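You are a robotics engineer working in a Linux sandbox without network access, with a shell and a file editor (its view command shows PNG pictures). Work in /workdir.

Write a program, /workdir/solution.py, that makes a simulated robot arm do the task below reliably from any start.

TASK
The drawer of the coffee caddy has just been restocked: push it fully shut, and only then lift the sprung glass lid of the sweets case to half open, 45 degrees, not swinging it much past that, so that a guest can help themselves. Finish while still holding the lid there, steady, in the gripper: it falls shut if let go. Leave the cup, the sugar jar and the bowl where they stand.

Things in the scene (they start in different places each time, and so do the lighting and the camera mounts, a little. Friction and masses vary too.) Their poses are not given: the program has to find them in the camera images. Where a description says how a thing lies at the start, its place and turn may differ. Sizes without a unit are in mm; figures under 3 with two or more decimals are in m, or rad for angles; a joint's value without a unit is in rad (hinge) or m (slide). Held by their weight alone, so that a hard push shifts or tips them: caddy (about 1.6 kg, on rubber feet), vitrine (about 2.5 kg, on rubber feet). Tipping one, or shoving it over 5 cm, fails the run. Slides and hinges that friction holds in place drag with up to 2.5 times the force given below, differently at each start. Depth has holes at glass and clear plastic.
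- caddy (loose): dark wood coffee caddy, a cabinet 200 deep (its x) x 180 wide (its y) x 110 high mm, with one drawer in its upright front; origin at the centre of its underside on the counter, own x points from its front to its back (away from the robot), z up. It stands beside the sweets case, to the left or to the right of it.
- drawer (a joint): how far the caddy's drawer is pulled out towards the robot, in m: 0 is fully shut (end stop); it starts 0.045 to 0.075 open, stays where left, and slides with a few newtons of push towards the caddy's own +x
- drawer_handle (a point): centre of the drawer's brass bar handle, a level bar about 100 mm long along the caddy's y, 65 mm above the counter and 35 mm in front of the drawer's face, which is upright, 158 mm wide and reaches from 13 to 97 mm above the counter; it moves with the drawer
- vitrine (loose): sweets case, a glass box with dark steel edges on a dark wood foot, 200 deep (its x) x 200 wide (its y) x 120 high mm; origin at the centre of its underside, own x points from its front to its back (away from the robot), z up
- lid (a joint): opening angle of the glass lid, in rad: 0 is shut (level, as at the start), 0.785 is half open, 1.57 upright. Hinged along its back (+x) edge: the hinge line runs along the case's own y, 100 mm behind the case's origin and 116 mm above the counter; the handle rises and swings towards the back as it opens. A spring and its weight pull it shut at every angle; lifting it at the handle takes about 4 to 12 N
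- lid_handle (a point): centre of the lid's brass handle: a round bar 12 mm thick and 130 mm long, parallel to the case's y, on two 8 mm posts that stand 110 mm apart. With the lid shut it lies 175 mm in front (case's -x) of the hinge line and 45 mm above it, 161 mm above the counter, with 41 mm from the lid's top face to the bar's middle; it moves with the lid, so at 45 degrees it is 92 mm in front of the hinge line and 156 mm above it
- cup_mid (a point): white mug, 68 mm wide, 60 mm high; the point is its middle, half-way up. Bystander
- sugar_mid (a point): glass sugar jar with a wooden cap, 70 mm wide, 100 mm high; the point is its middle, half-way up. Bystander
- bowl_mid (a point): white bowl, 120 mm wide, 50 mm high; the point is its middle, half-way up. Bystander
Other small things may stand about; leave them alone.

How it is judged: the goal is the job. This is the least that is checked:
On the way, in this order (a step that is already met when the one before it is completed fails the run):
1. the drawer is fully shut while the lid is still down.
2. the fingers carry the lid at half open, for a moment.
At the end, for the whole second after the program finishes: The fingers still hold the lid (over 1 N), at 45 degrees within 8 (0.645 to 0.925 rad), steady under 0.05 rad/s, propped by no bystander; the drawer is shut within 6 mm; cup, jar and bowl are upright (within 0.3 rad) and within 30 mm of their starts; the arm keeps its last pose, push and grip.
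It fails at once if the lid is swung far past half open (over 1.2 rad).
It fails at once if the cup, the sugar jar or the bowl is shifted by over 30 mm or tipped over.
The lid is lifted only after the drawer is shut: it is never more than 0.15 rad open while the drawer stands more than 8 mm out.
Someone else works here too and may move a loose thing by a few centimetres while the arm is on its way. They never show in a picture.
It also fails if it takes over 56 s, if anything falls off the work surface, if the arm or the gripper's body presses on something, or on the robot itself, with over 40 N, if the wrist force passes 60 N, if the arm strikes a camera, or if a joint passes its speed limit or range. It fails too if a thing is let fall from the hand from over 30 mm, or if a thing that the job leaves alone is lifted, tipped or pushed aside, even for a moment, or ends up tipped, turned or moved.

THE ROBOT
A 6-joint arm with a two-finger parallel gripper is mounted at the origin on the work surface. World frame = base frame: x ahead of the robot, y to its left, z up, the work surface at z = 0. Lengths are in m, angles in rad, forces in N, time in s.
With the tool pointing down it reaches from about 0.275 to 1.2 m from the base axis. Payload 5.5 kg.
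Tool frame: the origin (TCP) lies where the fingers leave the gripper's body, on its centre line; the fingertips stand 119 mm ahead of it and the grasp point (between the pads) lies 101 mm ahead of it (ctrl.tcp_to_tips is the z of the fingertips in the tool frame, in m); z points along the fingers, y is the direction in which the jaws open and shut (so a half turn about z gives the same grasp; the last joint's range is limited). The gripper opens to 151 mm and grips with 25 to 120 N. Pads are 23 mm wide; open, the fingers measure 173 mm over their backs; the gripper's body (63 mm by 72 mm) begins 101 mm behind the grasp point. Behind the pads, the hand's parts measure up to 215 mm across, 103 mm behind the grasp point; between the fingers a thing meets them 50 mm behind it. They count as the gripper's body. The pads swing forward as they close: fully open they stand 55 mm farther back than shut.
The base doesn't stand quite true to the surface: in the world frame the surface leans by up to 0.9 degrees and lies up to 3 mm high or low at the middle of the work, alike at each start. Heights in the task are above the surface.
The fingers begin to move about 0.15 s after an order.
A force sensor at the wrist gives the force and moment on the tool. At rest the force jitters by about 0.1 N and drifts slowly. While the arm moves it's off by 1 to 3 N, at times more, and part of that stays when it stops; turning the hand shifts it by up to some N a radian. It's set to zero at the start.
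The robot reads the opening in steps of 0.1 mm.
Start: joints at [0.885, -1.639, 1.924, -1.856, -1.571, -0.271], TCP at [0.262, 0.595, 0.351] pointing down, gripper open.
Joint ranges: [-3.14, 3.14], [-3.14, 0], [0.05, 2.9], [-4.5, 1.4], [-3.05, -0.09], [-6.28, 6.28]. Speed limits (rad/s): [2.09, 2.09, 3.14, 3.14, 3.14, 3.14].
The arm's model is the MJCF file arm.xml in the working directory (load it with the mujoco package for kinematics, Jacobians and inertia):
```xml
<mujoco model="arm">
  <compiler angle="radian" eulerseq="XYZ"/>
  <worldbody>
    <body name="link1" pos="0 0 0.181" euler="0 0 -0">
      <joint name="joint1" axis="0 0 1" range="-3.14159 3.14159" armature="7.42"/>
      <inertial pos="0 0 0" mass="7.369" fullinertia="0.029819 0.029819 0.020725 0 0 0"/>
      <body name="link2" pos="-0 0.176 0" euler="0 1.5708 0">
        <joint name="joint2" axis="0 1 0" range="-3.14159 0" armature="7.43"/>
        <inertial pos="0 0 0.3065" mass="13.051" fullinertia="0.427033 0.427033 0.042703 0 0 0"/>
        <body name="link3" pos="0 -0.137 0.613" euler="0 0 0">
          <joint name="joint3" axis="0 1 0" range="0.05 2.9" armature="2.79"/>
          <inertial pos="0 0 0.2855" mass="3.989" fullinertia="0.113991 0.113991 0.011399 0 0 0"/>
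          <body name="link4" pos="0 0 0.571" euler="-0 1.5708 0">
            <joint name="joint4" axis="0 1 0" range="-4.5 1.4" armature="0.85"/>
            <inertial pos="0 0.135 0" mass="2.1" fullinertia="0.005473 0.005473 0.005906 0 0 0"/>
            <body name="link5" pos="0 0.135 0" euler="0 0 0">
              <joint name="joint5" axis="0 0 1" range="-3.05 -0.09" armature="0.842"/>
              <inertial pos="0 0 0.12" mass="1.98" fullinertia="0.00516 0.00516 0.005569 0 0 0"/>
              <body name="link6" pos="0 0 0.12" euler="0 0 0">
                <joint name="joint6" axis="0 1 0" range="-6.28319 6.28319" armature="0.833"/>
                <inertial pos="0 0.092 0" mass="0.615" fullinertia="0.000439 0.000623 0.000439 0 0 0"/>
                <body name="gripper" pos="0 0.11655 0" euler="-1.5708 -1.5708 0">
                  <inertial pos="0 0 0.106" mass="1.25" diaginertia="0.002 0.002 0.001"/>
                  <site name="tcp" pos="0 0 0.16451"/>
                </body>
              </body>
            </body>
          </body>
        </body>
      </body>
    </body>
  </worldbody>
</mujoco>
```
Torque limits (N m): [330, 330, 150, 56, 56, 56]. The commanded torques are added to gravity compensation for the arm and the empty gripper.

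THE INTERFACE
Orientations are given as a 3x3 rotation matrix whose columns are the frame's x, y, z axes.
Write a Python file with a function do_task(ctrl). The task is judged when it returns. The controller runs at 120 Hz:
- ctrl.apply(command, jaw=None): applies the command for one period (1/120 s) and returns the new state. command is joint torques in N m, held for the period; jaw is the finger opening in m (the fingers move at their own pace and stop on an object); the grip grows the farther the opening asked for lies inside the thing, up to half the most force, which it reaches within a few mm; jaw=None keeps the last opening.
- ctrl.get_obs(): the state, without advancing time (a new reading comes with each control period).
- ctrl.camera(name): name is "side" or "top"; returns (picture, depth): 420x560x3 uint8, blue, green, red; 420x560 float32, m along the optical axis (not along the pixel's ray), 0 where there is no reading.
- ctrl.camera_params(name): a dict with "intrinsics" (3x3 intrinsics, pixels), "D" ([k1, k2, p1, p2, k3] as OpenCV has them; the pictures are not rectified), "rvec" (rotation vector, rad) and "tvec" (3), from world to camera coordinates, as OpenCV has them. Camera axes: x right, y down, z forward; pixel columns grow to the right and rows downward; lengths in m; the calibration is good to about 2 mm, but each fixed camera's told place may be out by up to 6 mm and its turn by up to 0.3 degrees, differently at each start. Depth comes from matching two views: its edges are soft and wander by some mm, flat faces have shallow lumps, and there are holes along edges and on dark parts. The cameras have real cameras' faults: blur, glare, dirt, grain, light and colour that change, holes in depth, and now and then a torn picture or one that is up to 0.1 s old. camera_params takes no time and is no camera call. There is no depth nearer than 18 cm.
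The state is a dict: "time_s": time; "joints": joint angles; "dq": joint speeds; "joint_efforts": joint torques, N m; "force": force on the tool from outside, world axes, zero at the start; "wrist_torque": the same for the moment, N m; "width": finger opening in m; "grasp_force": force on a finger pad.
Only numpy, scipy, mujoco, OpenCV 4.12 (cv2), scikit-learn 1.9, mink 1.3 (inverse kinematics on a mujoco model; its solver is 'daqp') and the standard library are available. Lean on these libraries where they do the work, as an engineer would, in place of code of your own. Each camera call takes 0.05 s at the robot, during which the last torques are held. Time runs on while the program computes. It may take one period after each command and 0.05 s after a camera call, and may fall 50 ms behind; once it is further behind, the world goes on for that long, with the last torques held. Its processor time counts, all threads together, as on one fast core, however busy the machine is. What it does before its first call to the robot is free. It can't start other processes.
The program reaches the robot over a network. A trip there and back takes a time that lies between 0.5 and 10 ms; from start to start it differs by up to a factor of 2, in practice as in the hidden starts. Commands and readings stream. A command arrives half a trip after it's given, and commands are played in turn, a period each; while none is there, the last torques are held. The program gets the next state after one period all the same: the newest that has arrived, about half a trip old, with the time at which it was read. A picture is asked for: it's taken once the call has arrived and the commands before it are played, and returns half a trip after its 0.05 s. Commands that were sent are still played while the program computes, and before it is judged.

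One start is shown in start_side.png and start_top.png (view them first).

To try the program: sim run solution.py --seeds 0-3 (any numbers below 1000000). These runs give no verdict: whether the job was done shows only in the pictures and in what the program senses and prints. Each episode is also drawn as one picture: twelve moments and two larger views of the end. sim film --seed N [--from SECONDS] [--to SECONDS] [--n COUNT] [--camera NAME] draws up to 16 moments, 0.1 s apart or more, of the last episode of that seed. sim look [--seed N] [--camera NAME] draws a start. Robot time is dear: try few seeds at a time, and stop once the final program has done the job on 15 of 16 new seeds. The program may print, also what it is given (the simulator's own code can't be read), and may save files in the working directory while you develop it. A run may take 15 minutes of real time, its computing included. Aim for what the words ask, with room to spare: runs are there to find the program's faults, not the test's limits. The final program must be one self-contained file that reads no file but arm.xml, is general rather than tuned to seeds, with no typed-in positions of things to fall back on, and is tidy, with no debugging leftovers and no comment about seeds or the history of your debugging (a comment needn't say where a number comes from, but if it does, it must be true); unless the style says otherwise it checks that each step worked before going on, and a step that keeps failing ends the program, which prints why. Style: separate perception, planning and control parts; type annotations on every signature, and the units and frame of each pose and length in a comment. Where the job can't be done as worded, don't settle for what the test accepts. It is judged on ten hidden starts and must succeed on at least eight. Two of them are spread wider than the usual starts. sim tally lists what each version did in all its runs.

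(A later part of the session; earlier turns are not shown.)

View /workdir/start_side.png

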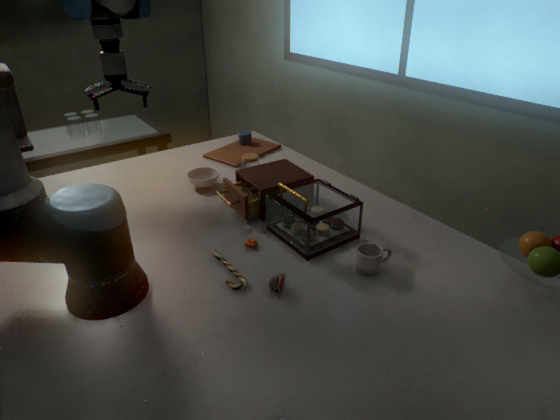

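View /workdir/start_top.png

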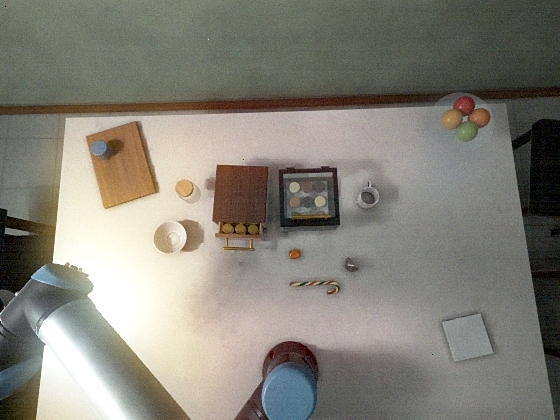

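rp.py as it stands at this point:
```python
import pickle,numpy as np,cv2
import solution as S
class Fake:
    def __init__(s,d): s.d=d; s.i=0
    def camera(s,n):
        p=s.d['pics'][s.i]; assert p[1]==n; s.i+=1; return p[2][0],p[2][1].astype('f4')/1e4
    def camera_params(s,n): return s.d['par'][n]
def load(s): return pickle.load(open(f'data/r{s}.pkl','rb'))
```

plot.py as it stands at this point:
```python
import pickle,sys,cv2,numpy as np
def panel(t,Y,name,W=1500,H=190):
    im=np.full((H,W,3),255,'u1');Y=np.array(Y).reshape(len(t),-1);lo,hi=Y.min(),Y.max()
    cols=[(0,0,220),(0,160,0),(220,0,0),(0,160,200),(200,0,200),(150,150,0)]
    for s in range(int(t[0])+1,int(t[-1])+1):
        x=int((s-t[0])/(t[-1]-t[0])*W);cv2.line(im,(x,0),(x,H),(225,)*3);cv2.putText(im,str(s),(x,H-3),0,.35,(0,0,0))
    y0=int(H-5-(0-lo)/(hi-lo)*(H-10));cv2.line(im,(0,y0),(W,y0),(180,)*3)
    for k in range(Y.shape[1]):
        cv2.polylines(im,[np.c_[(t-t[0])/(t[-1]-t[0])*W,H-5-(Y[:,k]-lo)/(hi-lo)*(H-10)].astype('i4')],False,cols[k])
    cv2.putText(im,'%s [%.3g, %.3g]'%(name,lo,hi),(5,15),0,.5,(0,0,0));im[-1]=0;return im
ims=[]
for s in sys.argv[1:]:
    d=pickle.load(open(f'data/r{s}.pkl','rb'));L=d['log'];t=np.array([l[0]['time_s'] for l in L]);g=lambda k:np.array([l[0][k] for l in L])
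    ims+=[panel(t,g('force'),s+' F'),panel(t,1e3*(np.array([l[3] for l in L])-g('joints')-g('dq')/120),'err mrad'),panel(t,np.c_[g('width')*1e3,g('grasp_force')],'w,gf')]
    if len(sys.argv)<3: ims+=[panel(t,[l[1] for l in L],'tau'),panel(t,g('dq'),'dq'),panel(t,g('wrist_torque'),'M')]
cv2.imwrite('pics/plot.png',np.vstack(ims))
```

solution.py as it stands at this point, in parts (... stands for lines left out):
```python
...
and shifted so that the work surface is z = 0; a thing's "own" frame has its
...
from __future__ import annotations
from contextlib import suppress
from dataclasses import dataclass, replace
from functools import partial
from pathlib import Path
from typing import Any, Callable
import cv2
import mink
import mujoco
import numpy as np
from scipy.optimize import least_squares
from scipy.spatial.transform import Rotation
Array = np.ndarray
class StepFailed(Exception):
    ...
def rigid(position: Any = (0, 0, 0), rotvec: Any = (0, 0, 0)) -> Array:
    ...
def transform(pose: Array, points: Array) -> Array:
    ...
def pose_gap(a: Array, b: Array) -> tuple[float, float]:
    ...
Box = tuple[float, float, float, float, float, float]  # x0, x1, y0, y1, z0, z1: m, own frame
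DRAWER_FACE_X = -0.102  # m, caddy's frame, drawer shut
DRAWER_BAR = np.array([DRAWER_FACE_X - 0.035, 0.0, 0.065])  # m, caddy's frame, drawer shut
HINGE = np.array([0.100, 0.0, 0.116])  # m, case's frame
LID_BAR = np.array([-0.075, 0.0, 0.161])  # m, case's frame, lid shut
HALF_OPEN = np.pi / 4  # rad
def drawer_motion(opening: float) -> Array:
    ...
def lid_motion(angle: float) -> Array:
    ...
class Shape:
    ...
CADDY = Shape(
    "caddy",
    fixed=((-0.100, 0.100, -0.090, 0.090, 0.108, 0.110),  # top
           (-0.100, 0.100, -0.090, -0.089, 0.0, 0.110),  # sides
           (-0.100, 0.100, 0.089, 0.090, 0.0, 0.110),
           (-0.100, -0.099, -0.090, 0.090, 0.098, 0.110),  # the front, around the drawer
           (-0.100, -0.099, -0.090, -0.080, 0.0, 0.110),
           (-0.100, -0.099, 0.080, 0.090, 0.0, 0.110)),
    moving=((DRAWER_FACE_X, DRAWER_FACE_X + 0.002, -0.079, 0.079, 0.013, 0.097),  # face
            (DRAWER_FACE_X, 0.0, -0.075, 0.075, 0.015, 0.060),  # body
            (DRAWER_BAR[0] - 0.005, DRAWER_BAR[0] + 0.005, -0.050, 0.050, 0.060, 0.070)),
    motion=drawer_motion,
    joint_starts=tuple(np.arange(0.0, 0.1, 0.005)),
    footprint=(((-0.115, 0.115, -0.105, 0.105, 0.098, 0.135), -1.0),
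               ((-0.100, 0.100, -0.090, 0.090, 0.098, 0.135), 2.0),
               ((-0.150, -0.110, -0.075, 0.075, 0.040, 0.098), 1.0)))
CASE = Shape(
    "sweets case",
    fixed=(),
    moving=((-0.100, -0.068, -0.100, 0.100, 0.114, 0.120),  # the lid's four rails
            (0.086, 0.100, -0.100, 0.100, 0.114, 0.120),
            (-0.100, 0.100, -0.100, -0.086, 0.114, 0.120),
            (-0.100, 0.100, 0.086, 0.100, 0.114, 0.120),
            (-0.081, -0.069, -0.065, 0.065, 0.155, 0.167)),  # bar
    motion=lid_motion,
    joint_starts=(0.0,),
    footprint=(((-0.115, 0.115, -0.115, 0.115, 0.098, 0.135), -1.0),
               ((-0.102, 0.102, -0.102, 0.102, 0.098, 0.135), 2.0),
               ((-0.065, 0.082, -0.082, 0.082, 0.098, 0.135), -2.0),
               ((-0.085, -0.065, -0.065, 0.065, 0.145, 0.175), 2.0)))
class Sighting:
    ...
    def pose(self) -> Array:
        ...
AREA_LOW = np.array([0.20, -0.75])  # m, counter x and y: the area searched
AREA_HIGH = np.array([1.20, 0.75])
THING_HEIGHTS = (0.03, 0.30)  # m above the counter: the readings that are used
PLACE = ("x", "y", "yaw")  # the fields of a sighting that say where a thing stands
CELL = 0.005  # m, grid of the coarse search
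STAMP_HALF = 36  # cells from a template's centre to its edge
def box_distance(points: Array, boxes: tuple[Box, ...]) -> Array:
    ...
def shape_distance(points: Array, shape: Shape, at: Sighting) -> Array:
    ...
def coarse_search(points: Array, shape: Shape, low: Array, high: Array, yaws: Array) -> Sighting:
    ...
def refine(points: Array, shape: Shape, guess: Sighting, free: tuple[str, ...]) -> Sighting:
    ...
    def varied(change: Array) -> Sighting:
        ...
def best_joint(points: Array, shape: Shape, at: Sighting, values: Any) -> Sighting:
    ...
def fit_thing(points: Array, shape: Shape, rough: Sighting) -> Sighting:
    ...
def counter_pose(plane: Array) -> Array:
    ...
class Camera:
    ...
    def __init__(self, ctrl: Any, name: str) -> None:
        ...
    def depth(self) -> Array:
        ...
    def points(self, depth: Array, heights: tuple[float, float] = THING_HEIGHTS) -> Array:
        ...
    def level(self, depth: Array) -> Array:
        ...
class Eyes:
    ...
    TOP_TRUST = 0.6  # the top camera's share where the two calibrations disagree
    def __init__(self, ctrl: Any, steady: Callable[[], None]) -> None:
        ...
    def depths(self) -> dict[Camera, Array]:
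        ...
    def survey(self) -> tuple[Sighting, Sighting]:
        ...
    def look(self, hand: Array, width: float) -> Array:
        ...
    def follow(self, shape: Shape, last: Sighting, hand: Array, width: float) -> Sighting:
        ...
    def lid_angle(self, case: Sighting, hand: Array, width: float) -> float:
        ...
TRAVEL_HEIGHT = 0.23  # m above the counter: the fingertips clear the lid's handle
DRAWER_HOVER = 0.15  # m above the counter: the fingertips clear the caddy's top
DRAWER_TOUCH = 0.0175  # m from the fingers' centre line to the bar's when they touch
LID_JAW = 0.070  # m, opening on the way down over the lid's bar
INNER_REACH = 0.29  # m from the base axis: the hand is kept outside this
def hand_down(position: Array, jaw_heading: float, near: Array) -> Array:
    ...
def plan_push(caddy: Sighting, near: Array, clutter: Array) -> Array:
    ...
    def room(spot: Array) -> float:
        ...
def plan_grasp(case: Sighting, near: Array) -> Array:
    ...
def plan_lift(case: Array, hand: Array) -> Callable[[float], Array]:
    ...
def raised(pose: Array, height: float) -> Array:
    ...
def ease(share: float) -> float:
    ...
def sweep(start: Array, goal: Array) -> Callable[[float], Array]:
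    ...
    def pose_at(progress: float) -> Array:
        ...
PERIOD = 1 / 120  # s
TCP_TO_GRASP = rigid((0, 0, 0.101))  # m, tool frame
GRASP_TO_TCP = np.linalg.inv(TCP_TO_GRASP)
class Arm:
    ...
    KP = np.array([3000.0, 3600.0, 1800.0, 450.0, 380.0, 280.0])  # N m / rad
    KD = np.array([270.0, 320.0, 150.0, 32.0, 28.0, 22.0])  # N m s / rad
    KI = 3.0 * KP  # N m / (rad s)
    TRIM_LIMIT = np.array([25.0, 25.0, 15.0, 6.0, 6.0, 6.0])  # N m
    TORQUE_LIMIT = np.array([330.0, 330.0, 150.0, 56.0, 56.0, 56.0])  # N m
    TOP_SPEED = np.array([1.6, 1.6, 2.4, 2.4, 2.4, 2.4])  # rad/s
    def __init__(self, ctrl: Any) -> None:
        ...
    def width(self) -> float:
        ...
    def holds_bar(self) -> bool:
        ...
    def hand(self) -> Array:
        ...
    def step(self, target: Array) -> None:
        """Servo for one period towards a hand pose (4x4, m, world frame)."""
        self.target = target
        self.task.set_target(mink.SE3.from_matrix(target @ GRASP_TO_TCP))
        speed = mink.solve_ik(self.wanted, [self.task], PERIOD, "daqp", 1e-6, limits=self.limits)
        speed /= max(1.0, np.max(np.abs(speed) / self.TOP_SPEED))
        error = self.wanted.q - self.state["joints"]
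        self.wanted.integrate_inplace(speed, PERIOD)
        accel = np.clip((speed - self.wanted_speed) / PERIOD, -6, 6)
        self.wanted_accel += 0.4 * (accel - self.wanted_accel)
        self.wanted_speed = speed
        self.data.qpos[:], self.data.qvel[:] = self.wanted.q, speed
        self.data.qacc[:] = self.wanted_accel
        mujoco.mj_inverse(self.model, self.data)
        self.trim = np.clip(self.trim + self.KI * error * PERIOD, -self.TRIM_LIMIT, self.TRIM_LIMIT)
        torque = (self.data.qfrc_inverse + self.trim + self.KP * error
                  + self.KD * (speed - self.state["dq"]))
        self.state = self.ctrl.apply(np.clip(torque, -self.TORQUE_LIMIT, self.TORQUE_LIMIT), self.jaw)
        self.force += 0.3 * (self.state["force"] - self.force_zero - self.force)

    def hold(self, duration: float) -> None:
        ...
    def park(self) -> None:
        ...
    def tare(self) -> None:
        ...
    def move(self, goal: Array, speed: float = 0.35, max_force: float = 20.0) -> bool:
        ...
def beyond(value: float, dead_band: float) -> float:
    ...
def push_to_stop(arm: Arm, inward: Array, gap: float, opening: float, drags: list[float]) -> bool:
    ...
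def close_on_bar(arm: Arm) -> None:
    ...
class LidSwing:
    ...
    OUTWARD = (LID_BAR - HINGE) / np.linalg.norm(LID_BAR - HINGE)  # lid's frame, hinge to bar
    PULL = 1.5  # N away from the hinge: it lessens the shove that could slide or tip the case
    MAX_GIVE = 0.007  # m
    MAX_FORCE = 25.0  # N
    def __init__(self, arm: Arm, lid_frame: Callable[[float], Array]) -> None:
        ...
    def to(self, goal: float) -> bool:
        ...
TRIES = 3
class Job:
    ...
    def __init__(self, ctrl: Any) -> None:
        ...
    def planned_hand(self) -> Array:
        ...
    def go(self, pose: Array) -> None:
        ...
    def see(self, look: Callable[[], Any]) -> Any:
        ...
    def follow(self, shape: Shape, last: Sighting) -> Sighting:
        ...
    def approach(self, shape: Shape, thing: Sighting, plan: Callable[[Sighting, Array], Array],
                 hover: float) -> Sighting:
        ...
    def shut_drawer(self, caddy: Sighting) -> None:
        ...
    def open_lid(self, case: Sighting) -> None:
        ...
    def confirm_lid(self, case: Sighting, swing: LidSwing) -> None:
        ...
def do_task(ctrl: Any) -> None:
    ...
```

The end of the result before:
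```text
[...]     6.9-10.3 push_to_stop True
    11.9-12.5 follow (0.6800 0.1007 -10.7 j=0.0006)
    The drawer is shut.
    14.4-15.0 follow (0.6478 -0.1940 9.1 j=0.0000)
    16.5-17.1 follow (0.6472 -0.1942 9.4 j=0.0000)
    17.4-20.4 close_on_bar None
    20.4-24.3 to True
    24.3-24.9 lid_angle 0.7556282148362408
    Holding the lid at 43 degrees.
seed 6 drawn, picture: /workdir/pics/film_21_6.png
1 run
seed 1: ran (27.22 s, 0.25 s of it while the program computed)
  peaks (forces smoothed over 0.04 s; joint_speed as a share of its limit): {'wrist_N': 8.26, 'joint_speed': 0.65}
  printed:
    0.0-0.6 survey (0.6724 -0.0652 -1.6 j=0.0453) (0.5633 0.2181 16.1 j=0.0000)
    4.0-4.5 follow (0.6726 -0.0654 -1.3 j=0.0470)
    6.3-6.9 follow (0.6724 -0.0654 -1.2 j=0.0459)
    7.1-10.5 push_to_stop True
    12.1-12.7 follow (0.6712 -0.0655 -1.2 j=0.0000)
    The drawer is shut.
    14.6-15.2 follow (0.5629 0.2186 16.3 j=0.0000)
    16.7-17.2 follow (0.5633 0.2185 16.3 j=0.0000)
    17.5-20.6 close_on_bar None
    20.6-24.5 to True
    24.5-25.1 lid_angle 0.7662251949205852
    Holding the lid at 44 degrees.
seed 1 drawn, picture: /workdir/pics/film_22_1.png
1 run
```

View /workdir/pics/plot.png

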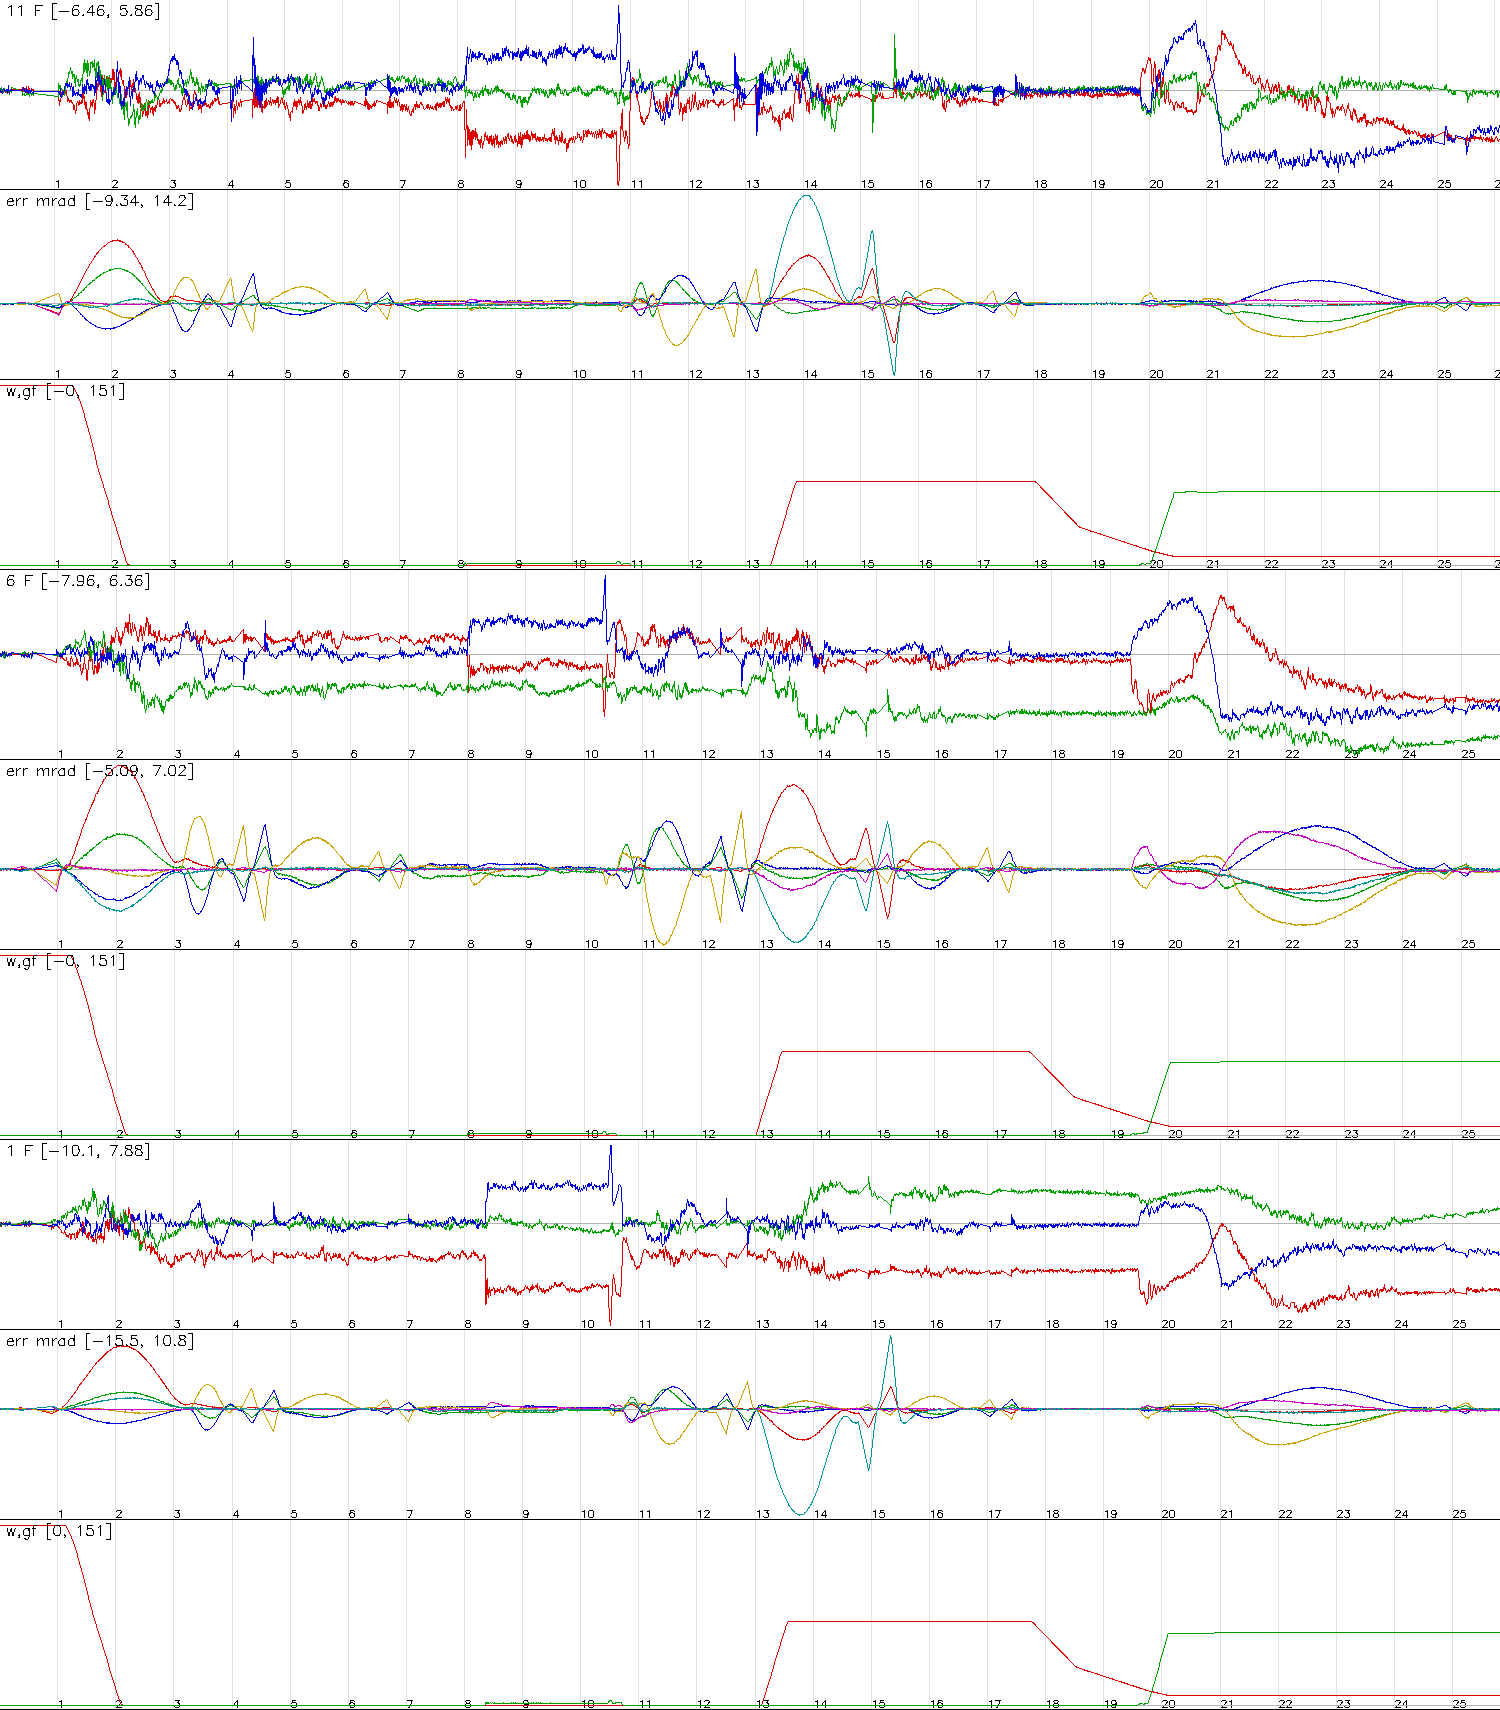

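```bash
cd /workdir; cat > t4.py <<'E'
from rp import *
np.set_printoptions(precision=2,suppress=True,linewidth=170)
d=load(11);L=[l for l in d['log'] if 13.0<l[0]['time_s']<13.45]
for l in L[:36]: print('%.3f'%l[0]['time_s'],l[0]['dq']*1e3,l[0]['force'],l[1])
for s in (11,6,1):
    d=load(s);L=[l for l in d['log'] if 18<l[0]['time_s']<19.2]
    dq=np.array([l[0]['dq'] for l in L]);F=np.array([l[0]['force'] for l in L])
    fr=np.fft.rfftfreq(len(L),1/120)
    print(s,dq.std(0)*1e3,fr[abs(np.fft.rfft(dq-dq.mean(0),axis=0)).argmax(0)],F.std(0),fr[abs(np.fft.rfft(F-F.mean(0),axis=0)).argmax(0)])
E
python t4.py
```

View /workdir/pics/film_20_11.png

```text
13.175 [ -1.31  13.92  27.33 -41.19   1.82   1.62] [-0.98  0.82  0.4 ] [ -0.17 -10.01  -9.06   2.94   0.01   0.  ]
13.183 [ -0.39   4.99   5.38 -12.76  -0.09   1.07] [ 0.68  0.93 -0.71] [  0.54 -10.65  -9.59   3.11  -0.03  -0.04]
13.192 [-0.18 -0.96 -3.02 23.22  0.4   0.2 ] [-0.65  0.44 -3.09] [ 0.17 -8.49 -6.91  2.35  0.01 -0.05]
13.200 [-2.14 -1.   -3.08 54.53  0.02  0.35] [-0.7   0.59 -2.58] [ 0.18 -6.88 -5.87  1.22  0.01 -0.02]
13.208 [ -1.65  -6.83 -16.08  66.94   1.86  -0.73] [-0.56  0.72  0.07] [ 0.76 -6.96 -5.9   0.11  0.02 -0.04]
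13.217 [ -0.94 -12.79 -34.4   64.45   2.54  -1.27] [-1.02  0.79  0.21] [ 0.68 -4.92 -3.81 -0.44 -0.05 -0.02]
13.225 [ -0.17 -18.48 -36.03  65.69   1.04  -1.03] [-1.71  0.7  -1.58] [ 0.57 -2.92 -0.79 -0.59 -0.05  0.  ]
13.233 [ -0.91 -14.81 -28.81  64.7   -0.83  -1.43] [-1.61  0.67 -1.43] [ 0.36 -1.06 -0.28 -0.84 -0.    0.  ]
13.242 [  0.19 -13.98 -30.29  55.81  -0.26  -1.23] [-1.35  0.76  1.01] [ 0.59 -1.79 -0.85 -1.06  0.02  0.01]
13.250 [ -0.54 -20.77 -37.44  43.03  -1.05  -2.02] [-1.64  0.82  1.19] [ 0.3  -1.62 -0.22 -0.97  0.03  0.01]
13.258 [  0.76 -22.28 -36.63  35.87  -0.34  -1.28] [-1.67  0.64 -0.49] [ 0.55  0.93  1.19 -0.74  0.03  0.03]
13.267 [  1.39 -17.05 -26.95  30.3    0.66  -0.66] [-1.47  0.37 -0.59] [ 0.23  1.91  1.5  -0.65  0.02  0.  ]
13.275 [  1.89 -16.07 -24.56  24.73   0.22   1.35] [-1.19  0.44  1.06] [-0.18  0.78  0.35 -0.6   0.01 -0.01]
13.283 [  2.39 -16.46 -30.65  14.16  -0.98  -1.35] [-1.31  0.78  1.32] [-0.66  1.25  0.48 -0.52 -0.01 -0.16]
13.292 [  1.41 -18.53 -30.23   9.91   0.49  -1.45] [-1.62  0.72  0.33] [-1.66  2.21  1.67 -0.28  0.01 -0.26]
13.300 [ -1.13 -12.92 -20.6    8.82   1.44  -4.06] [-1.51  0.64 -0.19] [-2.45  3.57  1.86 -0.25 -0.06 -0.5 ]
13.308 [ -3.56 -12.02 -19.63   5.8   -0.09 -10.73] [-0.78  0.86  0.82] [-3.05  2.97  0.7  -0.32 -0.1  -0.7 ]
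13.317 [ -5.55 -13.09 -25.19   1.26   0.39 -18.72] [-1.14  1.03  1.11] [-3.86  3.91  0.8  -0.31 -0.09 -0.86]
13.325 [ -8.09  -9.45 -22.59  -2.79  -0.8  -25.78] [-1.11  1.18  0.15] [-5.07  5.35  1.83 -0.23 -0.16 -1.04]
13.333 [-12.36  -3.93 -13.29  -4.44  -1.63 -35.59] [-1.36  1.21 -0.15] [-6.03  5.49  1.53 -0.18 -0.16 -1.26]
13.342 [-18.48  -0.36 -12.24  -6.75  -2.36 -48.73] [-1.27  1.23  0.61] [-6.71  4.82  0.27 -0.23 -0.18 -1.43]
13.350 [-21.88   1.68 -17.42 -10.21  -3.34 -60.83] [-1.32  1.29  0.76] [-7.08  4.81  0.17 -0.21 -0.2  -1.57]
13.358 [-26.99   3.23 -17.16 -13.    -5.44 -77.51] [-1.49  1.55  0.14] [-8.23  5.3   0.91 -0.2  -0.22 -1.73]
13.367 [-36.29   6.12 -14.24 -13.4   -5.65 -95.12] [-1.58  1.41 -0.34] [-9.09  5.94  0.85 -0.17 -0.2  -1.82]
13.375 [ -42.96   13.15  -11.74  -15.73   -5.07 -114.47] [-1.3   1.22  0.38] [-8.71  6.31  0.41 -0.27 -0.24 -1.9 ]
13.383 [ -48.69   11.23  -12.98  -20.63   -6.61 -131.6 ] [-1.41  1.09  0.65] [-9.1   5.18  0.06 -0.26 -0.31 -1.96]
13.392 [ -56.13   16.2   -14.52  -22.01   -5.49 -150.05] [-1.5   1.6   0.39] [-9.78  7.08  0.21 -0.18 -0.3  -2.07]
13.400 [ -65.37   20.42  -12.72  -21.42  -10.45 -170.43] [-1.44  1.67 -0.26] [-10.29   6.64   0.26  -0.24  -0.39  -2.17]
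13.408 [ -73.83   24.74  -10.26  -21.51  -11.7  -192.04] [-1.44  1.59  0.17] [-10.33   6.46  -0.17  -0.37  -0.3   -2.25]
13.417 [ -81.25   28.2   -12.65  -26.11  -14.13 -211.2 ] [-1.24  1.83  0.48] [-10.45   6.43  -0.64  -0.46  -0.34  -2.31]
13.425 [ -89.65   30.72  -16.84  -32.29  -15.15 -232.18] [-1.01  1.77  0.01] [-11.04   6.41  -0.47  -0.4   -0.29  -2.42]
13.433 [ -99.61   35.55  -15.49  -32.16  -16.46 -257.29] [-1.15  1.85 -0.29] [-11.26   6.76   0.05  -0.32  -0.31  -2.51]
13.442 [-110.     39.3   -13.88  -35.34  -18.85 -281.17] [-1.3   1.67  0.02] [-11.06   6.24  -0.44  -0.43  -0.33  -2.52]
11 [0.88 1.11 1.02 1.12 1.12 0.85] [20.98 29.37 31.89 19.3   7.55 22.66] [0.12 0.12 0.13] [0.84 0.84 0.84]
6 [0.84 0.96 1.   0.98 1.05 0.88] [26.85 40.28 49.51 54.55 41.96 45.31] [0.11 0.1  0.11] [1.68 5.03 0.84]
1 [1.01 0.96 0.99 0.99 0.91 0.93] [56.22 31.89 57.9   0.84 52.87 58.74] [0.11 0.13 0.12] [1.68 0.84 1.68]
```

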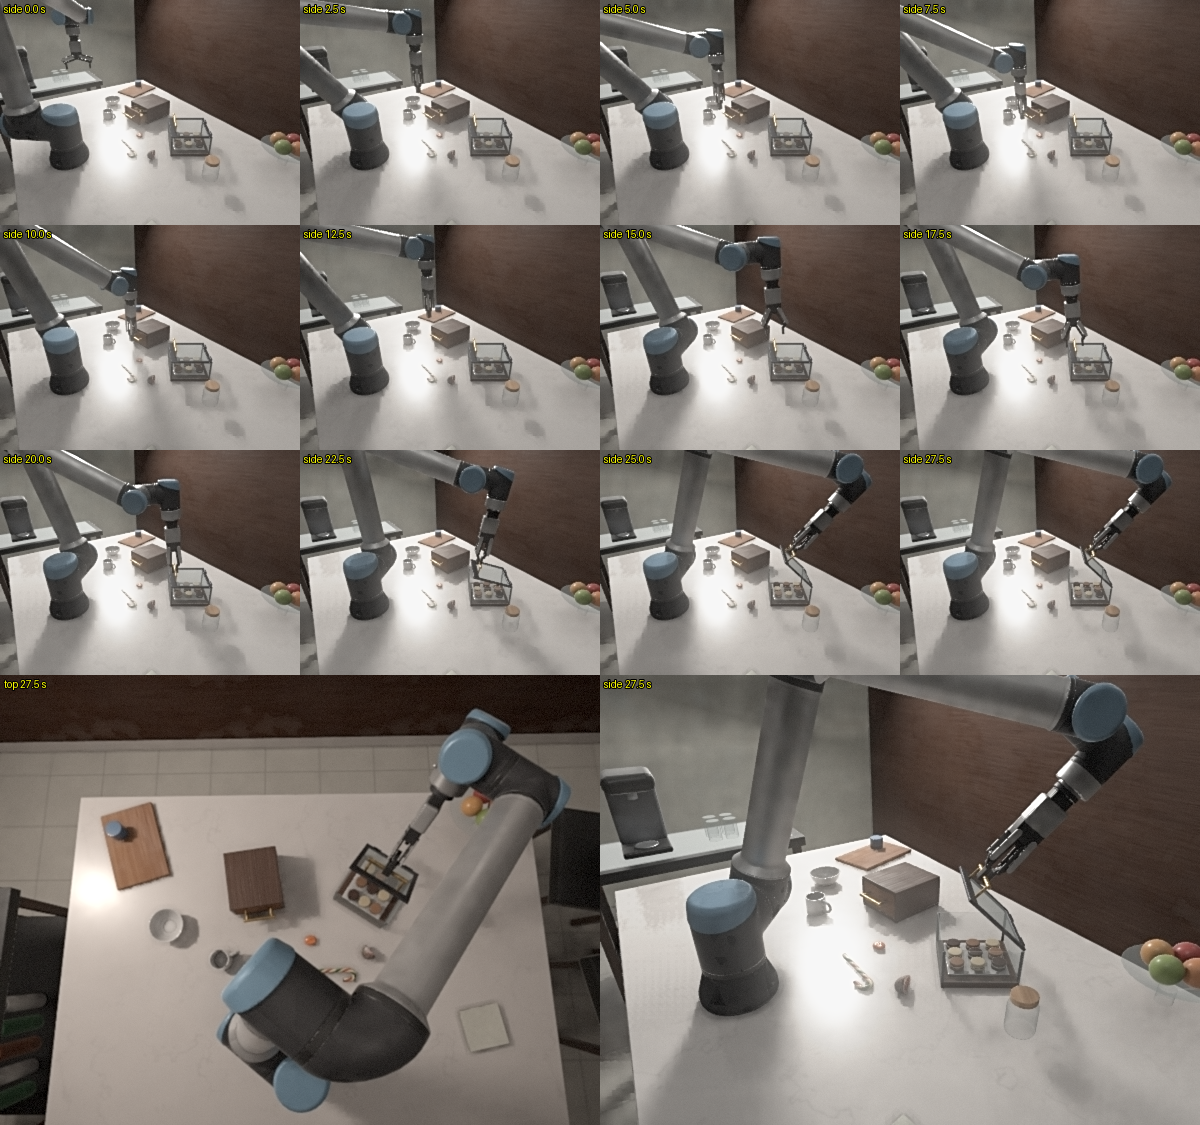

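```bash
cd /workdir; python - <<'E'
s=open('solution.py').read()
def rep(a,b):
    global s
    assert s.count(a)==1,a
    s=s.replace(a,b)
rep('''        self.trim = np.clip(self.trim + self.KI * error * PERIOD, -self.TRIM_LIMIT, self.TRIM_LIMIT)
''','''        calm = 1 / (1 + (np.abs(speed).max() / 0.25) ** 2)  # keeps fast moves from winding up the trim
        self.trim += calm * self.KI * error * PERIOD
        self.trim = np.clip(self.trim, -self.TRIM_LIMIT, self.TRIM_LIMIT)
''')
open('solution.py','w').write(s)
E
cat > t5.py <<'E'
import solution as S,numpy as np
class K:
    def __init__(s): s.q=np.array([0.885,-1.639,1.924,-1.856,-1.571,-0.271]); s.arm=None; s.v=0; s.lo=9
    def get_obs(s): return dict(joints=s.q,dq=np.zeros(6),width=.01,force=np.zeros(3),grasp_force=60)
    def apply(s,u,j):
        q=s.arm.wanted.q; s.v=max(s.v,(abs(q-s.q)*120/s.arm.TOP_SPEED).max()); s.q=q
        r=s.arm.model.jnt_range; s.lo=min(s.lo,(q-r[:,0]).min(),(r[:,1]-q).min()); return s.get_obs()
for cx,cy,cyaw,x,y,yaw in [(.52,.0,0,.45,-.28,-.8),(.5,-.1,.3,.45,.2,.8),(.8,.35,.7,.82,-.35,-.7),(.8,-.4,-.7,.82,.4,.7),(.6,-.4,.7,.8,.4,-.7),(.6,.4,-.7,.8,-.4,.7),(.75,.1,0,.85,-.2,0),(.55,.2,.5,.45,-.05,0)]:
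    k=K();a=S.Arm(k);k.arm=a;e=[]
    c=S.Sighting(cx,cy,cyaw,.075);v=S.Sighting(x,y,yaw)
    p=S.plan_push(c,a.target,np.empty((0,3)))
    for g in(S.raised(p,.23),p,S.raised(p,.23)): a.move(g); e.append(S.pose_gap(a.hand(),g)[0])
    g=S.plan_grasp(v,a.target)
    for h in(S.raised(g,.23),g): a.move(h); e.append(S.pose_gap(a.hand(),h)[0])
    S.LidSwing(a,S.plan_lift(v.pose(),a.target)).to(S.HALF_OPEN); e.append(S.pose_gap(a.hand(),a.target)[0])
    print('r=%.3f err %.1fmm speed %.2f limit margin %.2f'%(np.hypot(*p[:2,3]),max(e)*1e3,k.v,k.lo),k.q.round(2))
E
python t5.py
cat > inj.py <<'E'
import sys; sys.path.insert(0,'/workdir')
import solution as S, dev
def do_task(ctrl):
    p,c=S.push_to_stop,S.close_on_bar; n=[0,0]
    def p2(arm,i,g,o,d):
        n[0]+=1; return p(arm,i,g,o-(.02 if n[0]==1 else 0),d)
    def c2(arm):
        n[1]+=1
        if n[1]==1: arm.move(S.rigid((0,0,.04))@arm.target)
        return c(arm)
    S.push_to_stop,S.close_on_bar=p2,c2
    dev.do_task(ctrl)
E
sim run inj.py --seeds 2-2; mv data/run.pkl data/r2.pkl; python plot.py 2
```

View /workdir/pics/plot.png

```text
r=0.277 err 0.0mm speed 0.86 limit margin 0.24 [-0.86 -1.34  1.6  -1.06 -1.61 -1.61]
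r=0.309 err 0.0mm speed 1.00 limit margin 0.27 [ 0.32 -1.41  1.7  -1.13 -1.9   1.22]
r=0.631 err 0.0mm speed 0.54 limit margin 0.73 [-0.62 -0.9   0.9  -1.08 -1.53 -1.5 ]
r=0.647 err 0.0mm speed 0.86 limit margin 0.76 [ 0.34 -0.86  0.82 -1.08 -1.74 -1.9 ]
r=0.695 err 0.0mm speed 0.73 limit margin 0.85 [ 0.11 -1.08  1.21 -1.35 -1.23 -0.82]
r=0.695 err 0.0mm speed 0.85 limit margin 0.85 [-0.47 -1.09  1.24 -1.52 -2.01 -2.69]
r=0.503 err 0.0mm speed 0.84 limit margin 0.52 [-0.36 -0.94  0.96 -1.13 -1.73 -1.89]
r=0.333 err 0.0mm speed 0.82 limit margin 0.29 [-0.31 -1.45  1.74 -1.1  -1.79 -1.79]
seed 2: ran (47.96 s, 0.34 s of it while the program computed)
  peaks (forces smoothed over 0.04 s; joint_speed as a share of its limit): {'wrist_N': 7.94, 'joint_speed': 0.39}; upsets: ['vitrine was moved 19 mm at 24.7 s']
  printed:
    0.0-0.6 survey (0.5751 0.1318 -22.0 j=0.0605) (0.6139 -0.1443 6.4 j=0.0000)
    3.7-4.2 follow (0.5746 0.1315 -22.2 j=0.0614)
    6.0-6.6 follow (0.5745 0.1318 -22.0 j=0.0612)
    6.8-10.4 push_to_stop False
    12.0-12.6 follow (0.5738 0.1311 -22.6 j=0.0123)
    13.6-14.2 follow (0.5740 0.1315 -21.8 j=0.0125)
    15.9-16.5 follow (0.5744 0.1314 -22.5 j=0.0127)
    16.8-19.1 push_to_stop True
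    20.7-21.3 follow (0.5750 0.1311 -22.6 j=0.0019)
    The drawer is shut.
    23.2-23.8 follow (0.6149 -0.1439 6.9 j=0.0000)
    25.3-25.8 follow (0.6309 -0.1533 6.8 j=0.0000)
    27.2-27.8 follow (0.6315 -0.1533 6.7 j=0.0000)
    29.3-29.9 follow (0.6312 -0.1533 6.9 j=0.0000)
    30.1-33.7 close_on_bar None
    35.2-35.8 follow (0.6313 -0.1533 6.7 j=0.0000)
    37.3-37.9 follow (0.6308 -0.1534 7.0 j=0.0000)
    38.1-41.2 close_on_bar None
    41.2-45.1 to True
    45.1-45.7 lid_angle 0.752041014569135
    Holding the lid at 43 degrees.
seed 2 drawn, picture: /workdir/pics/film_23_2.png
1 run
```

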